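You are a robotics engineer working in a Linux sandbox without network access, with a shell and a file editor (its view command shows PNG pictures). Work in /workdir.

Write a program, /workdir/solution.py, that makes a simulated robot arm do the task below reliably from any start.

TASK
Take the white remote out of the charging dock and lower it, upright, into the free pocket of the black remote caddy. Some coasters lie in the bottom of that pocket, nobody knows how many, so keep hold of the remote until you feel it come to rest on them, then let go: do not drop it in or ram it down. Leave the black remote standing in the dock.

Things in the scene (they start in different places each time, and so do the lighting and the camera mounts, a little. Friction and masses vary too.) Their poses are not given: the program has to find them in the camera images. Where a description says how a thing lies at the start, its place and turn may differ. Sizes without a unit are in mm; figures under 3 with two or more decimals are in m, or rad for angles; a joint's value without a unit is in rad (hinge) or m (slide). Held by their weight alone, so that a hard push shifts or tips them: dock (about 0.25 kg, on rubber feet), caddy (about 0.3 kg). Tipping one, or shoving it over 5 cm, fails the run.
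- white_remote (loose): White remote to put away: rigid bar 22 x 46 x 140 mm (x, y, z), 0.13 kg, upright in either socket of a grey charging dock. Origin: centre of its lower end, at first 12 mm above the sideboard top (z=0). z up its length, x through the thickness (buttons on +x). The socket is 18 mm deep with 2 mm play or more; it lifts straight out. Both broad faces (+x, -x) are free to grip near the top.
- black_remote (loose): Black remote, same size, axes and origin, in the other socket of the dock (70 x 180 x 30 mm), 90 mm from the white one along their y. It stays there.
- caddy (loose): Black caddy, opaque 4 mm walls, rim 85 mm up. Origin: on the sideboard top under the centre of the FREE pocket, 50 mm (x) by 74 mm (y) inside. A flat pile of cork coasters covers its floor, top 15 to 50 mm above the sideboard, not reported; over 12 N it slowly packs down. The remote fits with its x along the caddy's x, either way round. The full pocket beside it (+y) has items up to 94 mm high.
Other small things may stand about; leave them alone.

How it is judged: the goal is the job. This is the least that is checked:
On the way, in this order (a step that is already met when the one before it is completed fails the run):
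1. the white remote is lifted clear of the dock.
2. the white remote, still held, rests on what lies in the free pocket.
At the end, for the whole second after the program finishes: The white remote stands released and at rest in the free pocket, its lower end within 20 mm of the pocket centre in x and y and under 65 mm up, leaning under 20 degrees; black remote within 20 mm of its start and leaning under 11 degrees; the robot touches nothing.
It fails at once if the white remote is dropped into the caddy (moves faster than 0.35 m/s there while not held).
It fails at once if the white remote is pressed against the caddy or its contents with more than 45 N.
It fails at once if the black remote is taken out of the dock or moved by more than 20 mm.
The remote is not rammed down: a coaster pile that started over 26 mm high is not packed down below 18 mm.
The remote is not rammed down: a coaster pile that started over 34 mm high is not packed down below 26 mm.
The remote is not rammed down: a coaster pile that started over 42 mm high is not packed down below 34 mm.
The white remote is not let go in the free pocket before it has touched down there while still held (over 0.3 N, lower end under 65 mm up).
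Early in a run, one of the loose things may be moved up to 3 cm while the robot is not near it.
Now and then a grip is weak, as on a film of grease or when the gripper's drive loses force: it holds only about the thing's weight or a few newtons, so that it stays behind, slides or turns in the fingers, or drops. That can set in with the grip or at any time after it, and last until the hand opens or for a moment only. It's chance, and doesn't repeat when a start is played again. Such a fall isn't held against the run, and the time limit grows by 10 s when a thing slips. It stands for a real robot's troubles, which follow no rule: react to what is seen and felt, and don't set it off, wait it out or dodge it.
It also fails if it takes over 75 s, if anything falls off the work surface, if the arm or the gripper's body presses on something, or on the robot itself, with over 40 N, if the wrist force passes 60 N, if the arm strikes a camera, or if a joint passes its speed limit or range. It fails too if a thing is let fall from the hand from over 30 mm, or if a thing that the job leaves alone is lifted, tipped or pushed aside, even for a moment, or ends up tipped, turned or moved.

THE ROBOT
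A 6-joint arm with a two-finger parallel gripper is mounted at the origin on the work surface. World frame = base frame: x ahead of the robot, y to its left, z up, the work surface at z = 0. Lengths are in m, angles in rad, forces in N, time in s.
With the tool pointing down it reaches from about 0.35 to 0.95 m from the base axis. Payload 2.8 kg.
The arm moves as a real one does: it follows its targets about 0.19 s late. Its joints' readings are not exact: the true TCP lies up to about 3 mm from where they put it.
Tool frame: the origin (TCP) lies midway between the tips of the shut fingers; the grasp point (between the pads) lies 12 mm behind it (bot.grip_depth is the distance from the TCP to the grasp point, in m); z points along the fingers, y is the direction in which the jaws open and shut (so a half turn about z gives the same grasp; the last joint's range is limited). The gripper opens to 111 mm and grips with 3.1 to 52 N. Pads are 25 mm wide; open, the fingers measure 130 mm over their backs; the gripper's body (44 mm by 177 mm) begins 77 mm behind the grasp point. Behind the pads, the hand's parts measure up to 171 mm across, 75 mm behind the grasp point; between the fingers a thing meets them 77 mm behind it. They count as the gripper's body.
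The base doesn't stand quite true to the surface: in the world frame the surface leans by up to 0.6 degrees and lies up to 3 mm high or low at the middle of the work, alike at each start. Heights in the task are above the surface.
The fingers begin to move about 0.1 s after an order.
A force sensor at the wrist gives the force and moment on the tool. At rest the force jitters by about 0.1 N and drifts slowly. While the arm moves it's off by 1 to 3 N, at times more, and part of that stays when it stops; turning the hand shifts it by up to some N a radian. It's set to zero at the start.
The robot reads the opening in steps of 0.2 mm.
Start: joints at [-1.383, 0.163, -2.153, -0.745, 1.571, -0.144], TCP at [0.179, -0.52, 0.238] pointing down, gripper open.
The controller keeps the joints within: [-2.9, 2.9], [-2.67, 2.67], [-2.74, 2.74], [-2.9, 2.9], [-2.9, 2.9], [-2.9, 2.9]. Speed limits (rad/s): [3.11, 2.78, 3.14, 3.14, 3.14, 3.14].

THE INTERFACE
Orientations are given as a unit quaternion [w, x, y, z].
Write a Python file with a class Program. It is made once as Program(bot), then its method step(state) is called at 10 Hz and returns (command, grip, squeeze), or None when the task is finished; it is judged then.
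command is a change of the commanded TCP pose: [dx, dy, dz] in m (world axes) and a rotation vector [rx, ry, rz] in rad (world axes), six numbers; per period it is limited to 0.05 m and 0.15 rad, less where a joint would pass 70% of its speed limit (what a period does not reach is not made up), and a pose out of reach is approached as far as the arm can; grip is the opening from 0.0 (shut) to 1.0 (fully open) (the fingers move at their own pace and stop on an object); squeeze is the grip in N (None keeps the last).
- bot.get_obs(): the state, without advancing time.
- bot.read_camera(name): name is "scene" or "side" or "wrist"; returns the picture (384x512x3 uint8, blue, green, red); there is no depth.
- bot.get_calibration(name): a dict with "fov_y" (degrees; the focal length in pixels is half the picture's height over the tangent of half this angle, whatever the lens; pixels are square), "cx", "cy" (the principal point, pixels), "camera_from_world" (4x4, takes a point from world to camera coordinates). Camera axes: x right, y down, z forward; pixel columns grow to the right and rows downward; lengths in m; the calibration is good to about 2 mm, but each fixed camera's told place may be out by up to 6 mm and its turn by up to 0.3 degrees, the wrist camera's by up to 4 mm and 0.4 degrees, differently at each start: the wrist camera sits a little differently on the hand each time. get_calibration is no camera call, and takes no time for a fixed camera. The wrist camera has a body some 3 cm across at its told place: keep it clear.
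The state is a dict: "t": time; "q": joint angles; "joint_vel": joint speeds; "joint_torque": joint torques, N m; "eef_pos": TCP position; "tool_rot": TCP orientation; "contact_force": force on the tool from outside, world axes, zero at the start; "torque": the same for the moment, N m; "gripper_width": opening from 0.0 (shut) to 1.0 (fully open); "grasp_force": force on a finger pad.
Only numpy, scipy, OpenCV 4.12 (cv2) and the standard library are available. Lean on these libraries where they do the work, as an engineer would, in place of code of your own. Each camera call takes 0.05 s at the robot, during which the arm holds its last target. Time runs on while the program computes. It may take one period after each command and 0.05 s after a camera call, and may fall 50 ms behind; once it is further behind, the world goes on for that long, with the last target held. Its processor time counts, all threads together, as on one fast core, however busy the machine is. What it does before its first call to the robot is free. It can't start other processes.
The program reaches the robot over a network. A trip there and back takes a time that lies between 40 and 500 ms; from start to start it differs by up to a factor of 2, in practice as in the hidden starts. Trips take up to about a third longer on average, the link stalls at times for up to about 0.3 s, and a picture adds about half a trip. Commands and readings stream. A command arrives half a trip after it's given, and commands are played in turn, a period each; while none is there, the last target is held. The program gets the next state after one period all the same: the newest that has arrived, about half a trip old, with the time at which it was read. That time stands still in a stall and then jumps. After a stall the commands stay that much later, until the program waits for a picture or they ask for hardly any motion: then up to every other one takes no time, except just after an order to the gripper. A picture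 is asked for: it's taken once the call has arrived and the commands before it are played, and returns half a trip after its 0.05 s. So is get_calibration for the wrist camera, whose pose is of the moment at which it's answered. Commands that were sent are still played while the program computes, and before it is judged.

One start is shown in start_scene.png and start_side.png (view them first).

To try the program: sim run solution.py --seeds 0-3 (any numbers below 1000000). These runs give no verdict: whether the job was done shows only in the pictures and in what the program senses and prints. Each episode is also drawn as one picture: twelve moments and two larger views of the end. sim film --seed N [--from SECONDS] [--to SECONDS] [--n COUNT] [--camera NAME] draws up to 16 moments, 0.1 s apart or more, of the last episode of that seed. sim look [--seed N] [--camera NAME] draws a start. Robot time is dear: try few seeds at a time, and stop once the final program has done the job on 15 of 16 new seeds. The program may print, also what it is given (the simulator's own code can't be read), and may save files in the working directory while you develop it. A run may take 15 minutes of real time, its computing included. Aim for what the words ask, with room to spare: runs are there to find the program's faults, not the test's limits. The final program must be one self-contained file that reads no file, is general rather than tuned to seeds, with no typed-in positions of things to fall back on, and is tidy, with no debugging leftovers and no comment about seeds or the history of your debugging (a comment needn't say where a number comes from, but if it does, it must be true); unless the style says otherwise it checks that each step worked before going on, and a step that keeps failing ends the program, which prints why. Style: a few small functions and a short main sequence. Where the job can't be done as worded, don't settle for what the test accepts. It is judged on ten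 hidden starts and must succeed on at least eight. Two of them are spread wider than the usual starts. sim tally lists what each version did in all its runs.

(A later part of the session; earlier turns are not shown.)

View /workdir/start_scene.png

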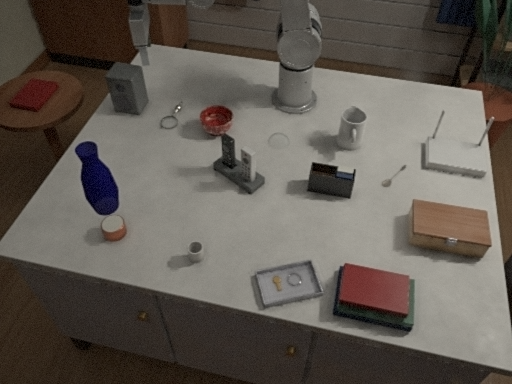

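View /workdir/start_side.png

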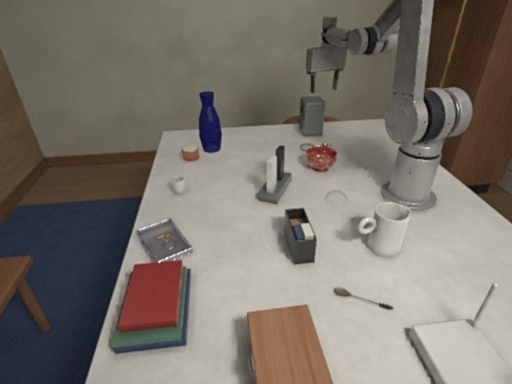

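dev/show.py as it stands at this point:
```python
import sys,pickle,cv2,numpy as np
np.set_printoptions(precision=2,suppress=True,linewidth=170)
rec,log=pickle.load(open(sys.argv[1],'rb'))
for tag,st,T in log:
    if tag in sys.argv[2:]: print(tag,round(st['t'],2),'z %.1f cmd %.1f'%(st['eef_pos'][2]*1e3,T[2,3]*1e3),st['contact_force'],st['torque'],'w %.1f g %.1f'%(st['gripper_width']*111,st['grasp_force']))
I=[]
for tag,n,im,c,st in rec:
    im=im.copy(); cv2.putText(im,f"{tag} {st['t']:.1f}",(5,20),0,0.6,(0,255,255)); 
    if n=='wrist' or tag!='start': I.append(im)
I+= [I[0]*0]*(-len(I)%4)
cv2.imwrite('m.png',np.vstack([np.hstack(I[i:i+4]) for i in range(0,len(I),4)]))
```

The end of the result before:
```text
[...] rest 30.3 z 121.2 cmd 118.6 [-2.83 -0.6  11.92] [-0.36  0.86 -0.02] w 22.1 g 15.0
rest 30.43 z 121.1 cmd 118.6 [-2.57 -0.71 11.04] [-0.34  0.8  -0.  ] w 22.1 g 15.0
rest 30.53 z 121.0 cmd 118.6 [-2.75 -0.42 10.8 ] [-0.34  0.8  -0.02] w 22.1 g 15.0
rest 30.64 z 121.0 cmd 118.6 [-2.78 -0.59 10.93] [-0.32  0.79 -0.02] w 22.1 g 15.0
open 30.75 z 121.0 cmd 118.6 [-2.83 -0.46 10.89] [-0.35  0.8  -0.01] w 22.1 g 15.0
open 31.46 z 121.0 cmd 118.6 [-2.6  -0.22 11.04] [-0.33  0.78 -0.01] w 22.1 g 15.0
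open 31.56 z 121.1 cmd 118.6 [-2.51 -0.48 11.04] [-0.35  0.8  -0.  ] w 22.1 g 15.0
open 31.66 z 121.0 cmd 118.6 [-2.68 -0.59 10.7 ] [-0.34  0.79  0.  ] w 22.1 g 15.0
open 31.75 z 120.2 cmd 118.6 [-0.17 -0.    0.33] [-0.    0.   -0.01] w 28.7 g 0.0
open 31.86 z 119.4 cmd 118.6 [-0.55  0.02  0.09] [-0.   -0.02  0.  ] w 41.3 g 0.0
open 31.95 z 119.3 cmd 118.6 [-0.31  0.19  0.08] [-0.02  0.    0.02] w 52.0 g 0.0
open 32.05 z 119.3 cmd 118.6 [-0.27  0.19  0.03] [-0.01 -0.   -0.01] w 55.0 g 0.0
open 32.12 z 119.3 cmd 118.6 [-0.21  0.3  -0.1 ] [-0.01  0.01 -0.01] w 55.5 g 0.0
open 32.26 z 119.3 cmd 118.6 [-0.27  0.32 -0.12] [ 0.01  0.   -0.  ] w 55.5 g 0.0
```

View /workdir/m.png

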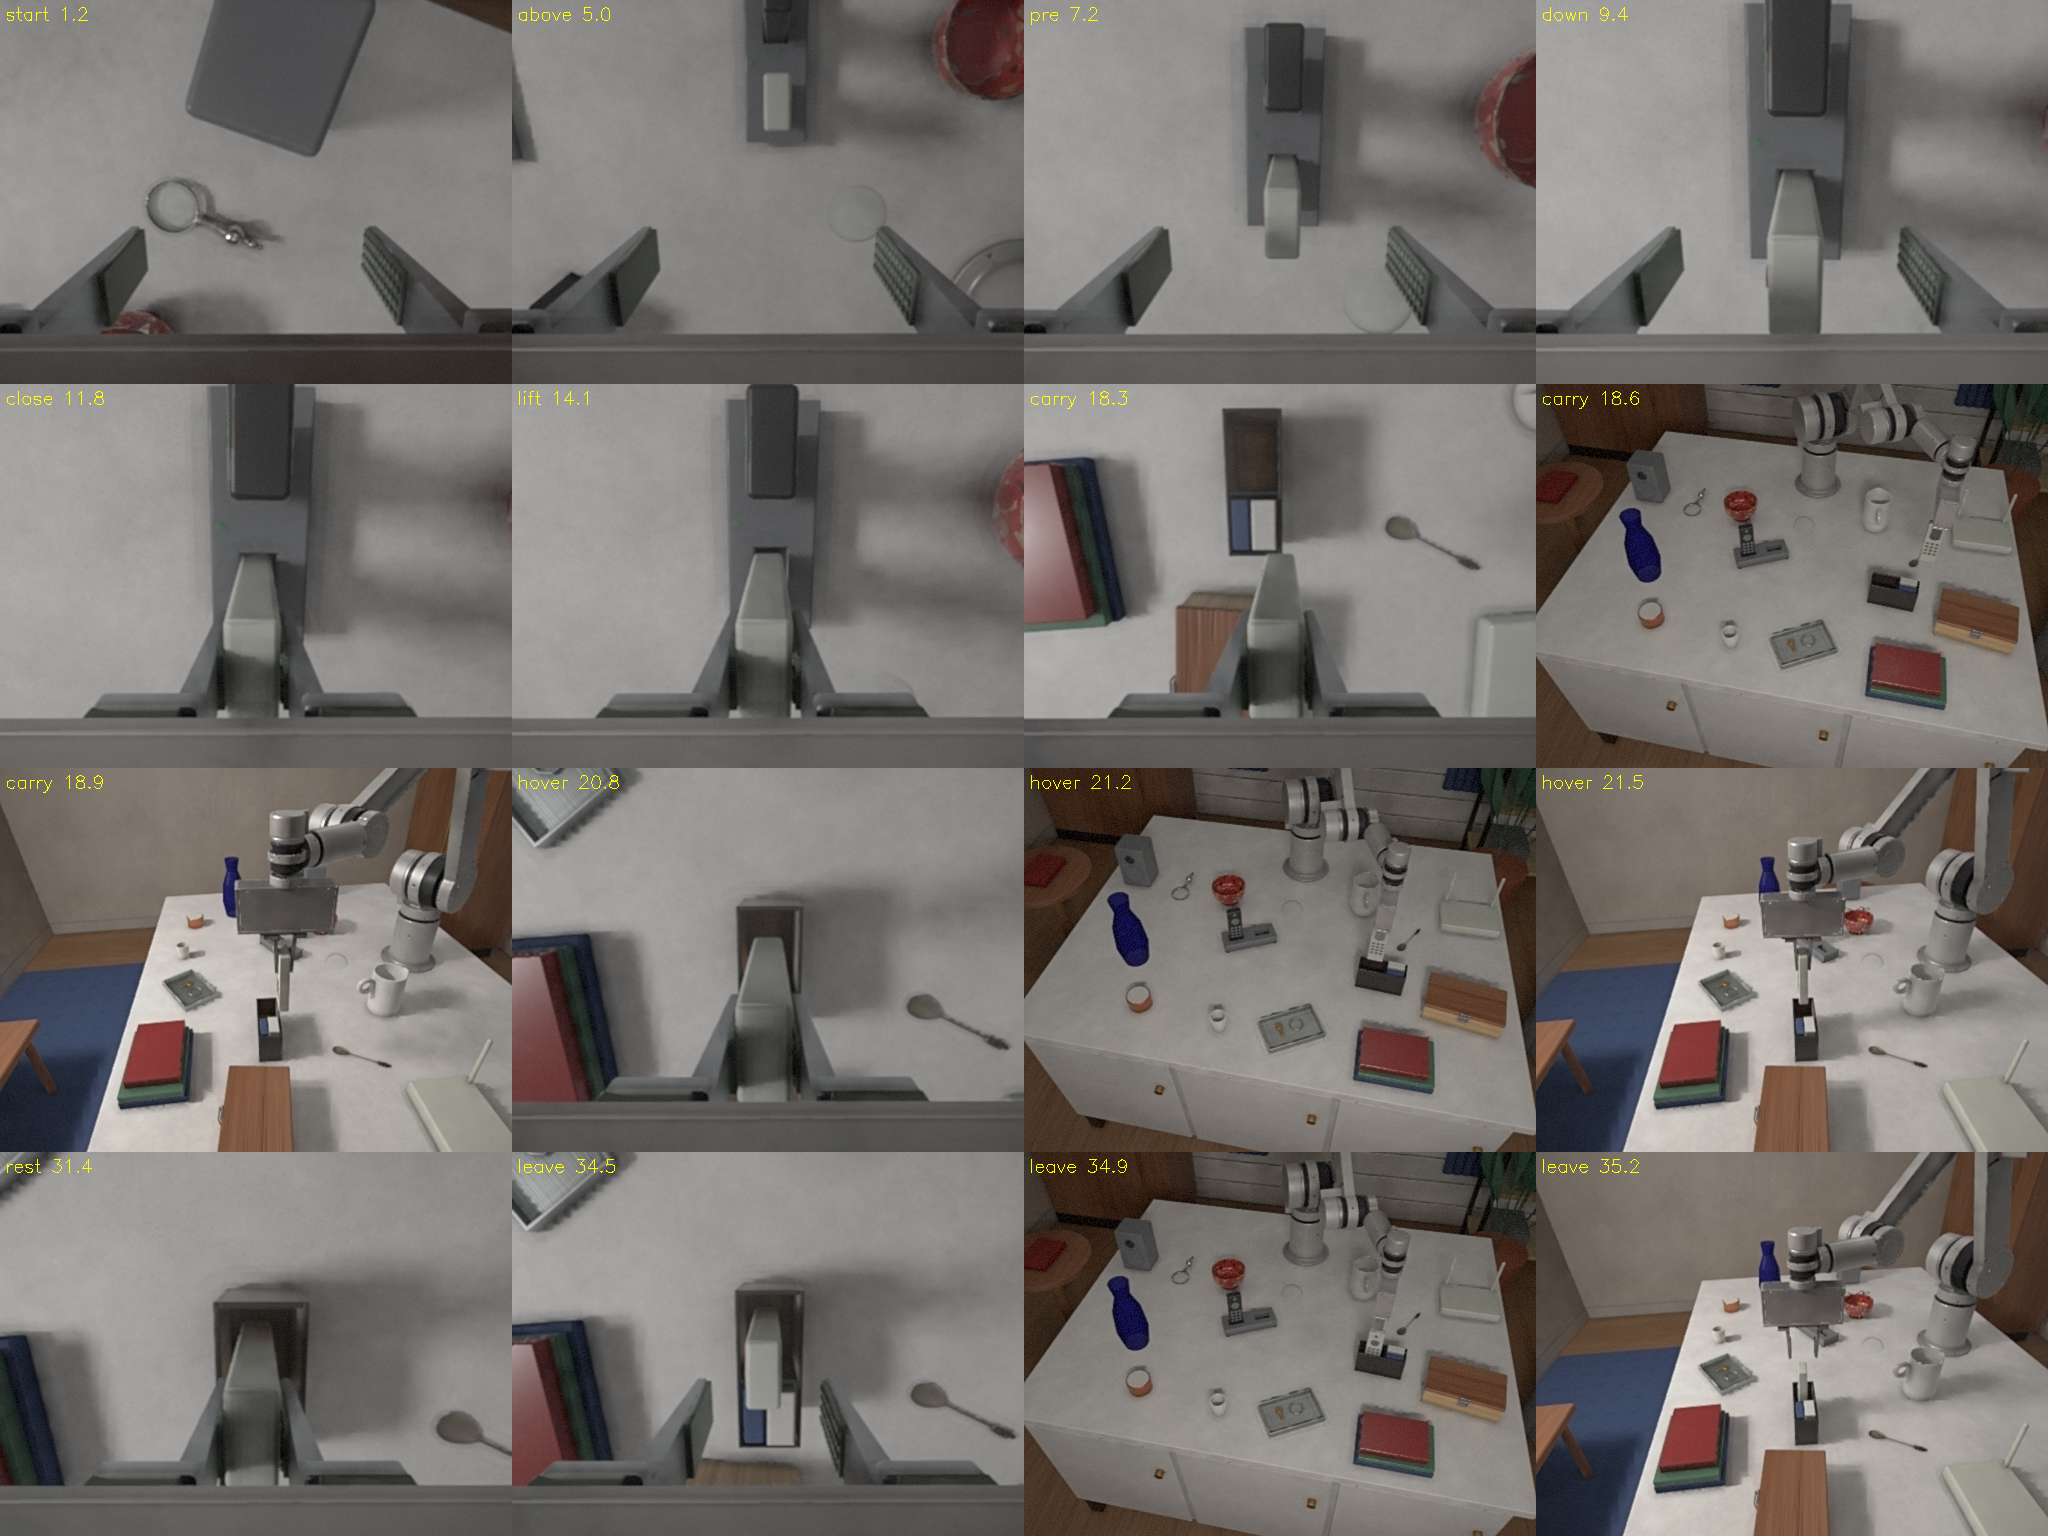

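```bash
cd /workdir; python3 dev/show.py data/proto1.pkl close lift rest | cut -c1-110; cat > dev/z.py <<'E'
import pickle,cv2,numpy as np
rows=[]
for k in (0,1):
    rec,log=pickle.load(open(f'data/proto{k}.pkl','rb'))
    W={t:im for t,n,im,c,st in rec if n=='wrist'}
    rows.append(np.hstack([W[t][120:350,190:330] for t in ('close','carry','hover')]+[W['above'][120:350,60:200],W['above'][120:350,320:460]]))
cv2.imwrite('z.png',cv2.resize(cv2.convertScaleAbs(np.vstack(rows),alpha=1.4),None,fx=2.8,fy=2.8,interpolation=cv2.INTER_CUBIC))
E
python3 dev/z.py
```

View /workdir/m.png

View /workdir/z.png

```text
close 12.52 z 107.9 cmd 107.0 [-0.01 -0.3   0.13] [0.01 0.01 0.02] w 111.0 g 0.0
close 13.2 z 107.9 cmd 107.0 [ 0.07 -0.13  0.08] [ 0.   -0.    0.01] w 111.0 g 0.0
close 13.33 z 107.9 cmd 107.0 [-0.16 -0.37  0.24] [ 0.01 -0.    0.  ] w 111.0 g 0.0
close 13.43 z 107.9 cmd 107.0 [-0.06 -0.37  0.19] [-0.01 -0.02  0.01] w 111.0 g 0.0
close 13.51 z 107.9 cmd 107.0 [ 0.08 -0.13  0.25] [0.01 0.01 0.01] w 106.8 g 0.0
close 13.64 z 107.9 cmd 107.0 [ 0.09 -0.24  0.05] [-0.   -0.01 -0.  ] w 91.7 g 0.0
close 13.74 z 107.9 cmd 107.0 [-0.01 -0.28  0.08] [ 0.   -0.01  0.02] w 79.4 g 0.0
close 13.84 z 107.9 cmd 107.0 [ 0.02 -0.19  0.13] [-0.    0.01  0.01] w 67.2 g 0.0
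close 13.92 z 107.9 cmd 107.0 [ 0.13 -0.16  0.12] [ 0.   -0.    0.01] w 57.9 g 0.0
close 14.0 z 107.9 cmd 107.0 [ 0.1  -0.48  0.06] [ 0.01 -0.01  0.  ] w 47.8 g 0.0
close 14.12 z 107.9 cmd 107.0 [-0.01 -0.24 -0.01] [ 0.01 -0.01  0.01] w 33.4 g 0.0
close 14.24 z 107.9 cmd 107.0 [ 0.02 -0.19 -0.39] [0.02 0.   0.01] w 21.9 g 14.9
close 14.33 z 107.9 cmd 107.0 [-0.09  0.02 -0.1 ] [0.02 0.03 0.  ] w 21.9 g 14.9
close 14.44 z 107.9 cmd 107.0 [ 0.13 -0.18 -0.2 ] [0.02 0.03 0.01] w 21.9 g 14.9
close 14.53 z 107.9 cmd 107.0 [-0.1   0.02 -0.42] [0.01 0.02 0.  ] w 21.9 g 14.9
close 14.63 z 107.9 cmd 107.0 [ 0.02 -0.34 -0.2 ] [0.01 0.01 0.  ] w 21.9 g 14.9
close 14.72 z 107.9 cmd 107.0 [ 0.22 -0.19 -0.38] [ 0.01  0.03 -0.01] w 21.9 g 14.9
close 14.84 z 107.9 cmd 107.0 [-0.02 -0.31 -0.38] [0.01 0.02 0.01] w 21.9 g 14.9
lift 14.93 z 107.9 cmd 108.3 [ 0.18 -0.08 -0.56] [-0.    0.04  0.01] w 21.9 g 14.9
lift 15.61 z 107.9 cmd 111.7 [-0.12 -0.11 -0.15] [0.01 0.03 0.01] w 21.9 g 14.9
lift 15.68 z 107.9 cmd 116.5 [ 0.11 -0.19 -0.31] [0.02 0.02 0.  ] w 21.9 g 14.9
lift 15.78 z 107.9 cmd 122.0 [ 0.04 -0.11 -0.2 ] [ 0.02  0.03 -0.  ] w 21.9 g 14.9
lift 15.89 z 107.9 cmd 127.5 [-0.13 -0.23 -0.25] [ 0.    0.02 -0.01] w 21.9 g 14.9
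lift 16.0 z 107.9 cmd 132.3 [ 0.21 -0.58 -1.48] [-0.   -0.04 -0.01] w 21.9 g 14.9
lift 16.11 z 109.9 cmd 135.7 [ 0.21 -0.65 -2.91] [-0.16 -0.37  0.02] w 22.1 g 15.0
lift 16.21 z 115.9 cmd 137.0 [ 1.6  -0.77 -2.93] [-0.13 -0.31 -0.  ] w 22.1 g 15.0
lift 16.3 z 121.8 cmd 137.0 [ 0.87  0.09 -1.29] [-0.07 -0.1   0.01] w 21.9 g 14.9
lift 16.4 z 127.5 cmd 137.0 [ 0.72 -0.53 -1.79] [-0.02  0.01 -0.  ] w 21.9 g 14.9
lift 16.5 z 131.7 cmd 137.0 [ 0.46 -0.76 -1.86] [-0.01  0.    0.  ] w 21.9 g 14.9
lift 16.61 z 135.4 cmd 137.0 [-0.27  0.17 -1.79] [-0.02  0.02  0.01] w 21.9 g 14.9
lift 16.69 z 137.1 cmd 137.0 [-0.32 -0.32 -1.9 ] [-0.02  0.    0.01] w 21.9 g 14.9
lift 16.77 z 137.7 cmd 137.0 [-0.2  -0.43 -1.96] [-0.01  0.01  0.02] w 21.9 g 14.9
lift 16.79 z 137.7 cmd 137.0 [ 0.   -0.49 -1.93] [-0.02  0.    0.01] w 21.9 g 14.9
lift 17.01 z 137.6 cmd 137.0 [-0.1  -0.29 -1.94] [-0.02  0.01 -0.01] w 21.9 g 14.9
lift 17.12 z 137.6 cmd 137.0 [-0.03 -0.19 -1.95] [-0.01  0.   -0.  ] w 21.9 g 14.9
lift 17.19 z 137.7 cmd 137.0 [-0.15 -0.48 -1.88] [-0.02  0.01 -0.01] w 21.9 g 14.9
lift 17.29 z 137.7 cmd 137.0 [-0.16 -0.28 -2.07] [-0.03  0.01  0.  ] w 21.9 g 14.9
lift 17.4 z 137.7 cmd 137.0 [-0.33 -0.31 -2.06] [-0.02 -0.    0.  ] w 21.9 g 14.9
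lift 17.52 z 137.7 cmd 137.0 [-0.13 -0.45 -1.71] [-0.01  0.01 -0.01] w 21.9 g 14.9
lift 17.59 z 137.8 cmd 137.0 [ 0.19 -0.41 -2.25] [-0.01  0.   -0.  ] w 21.9 g 14.9
lift 17.7 z 138.2 cmd 137.0 [-0.08 -0.51 -2.29] [-0.01  0.01  0.  ] w 21.9 g 14.9
lift 17.8 z 138.5 cmd 137.0 [-0.08 -0.46 -1.81] [-0.01 -0.    0.01] w 21.9 g 14.9
lift 17.9 z 138.5 cmd 137.0 [-0.37 -0.15 -1.89] [-0.02  0.03  0.  ] w 21.9 g 14.9
lift 18.01 z 138.5 cmd 137.0 [-0.28 -0.25 -1.87] [-0.    0.01  0.02] w 21.9 g 14.9
lift 18.09 z 138.5 cmd 137.0 [ 0.08 -0.36 -1.99] [-0.02 -0.    0.01] w 21.9 g 14.9
rest 34.41 z 134.9 cmd 130.0 [-1.23  1.01  4.94] [0.33 0.37 0.02] w 21.9 g 15.0
rest 34.47 z 134.8 cmd 130.0 [-1.37  1.51  7.94] [0.54 0.55 0.02] w 21.9 g 15.0
rest 34.62 z 134.6 cmd 130.0 [-2.99  2.12 11.42] [0.68 0.94 0.01] w 21.9 g 15.1
rest 34.72 z 134.2 cmd 130.0 [-3.3  2.1 12.1] [0.73 1.   0.01] w 22.1 g 15.1
rest 34.81 z 133.8 cmd 130.0 [-3.33  2.36 12.85] [ 0.8   1.08 -0.01] w 22.1 g 15.1
rest 34.91 z 133.2 cmd 130.0 [-2.76  1.77 12.96] [0.63 0.78 0.  ] w 22.1 g 15.1
rest 35.0 z 132.9 cmd 130.0 [-2.6   1.48 12.2 ] [0.5  0.64 0.02] w 22.1 g 15.0
rest 35.12 z 132.7 cmd 130.0 [-2.04  1.18 10.86] [0.46 0.54 0.01] w 21.9 g 15.0
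rest 35.22 z 132.6 cmd 130.0 [-1.46  0.92 10.63] [0.41 0.51 0.02] w 21.9 g 15.0
rest 35.32 z 132.6 cmd 130.0 [-1.44  1.18 10.46] [0.41 0.48 0.02] w 21.9 g 15.0
```

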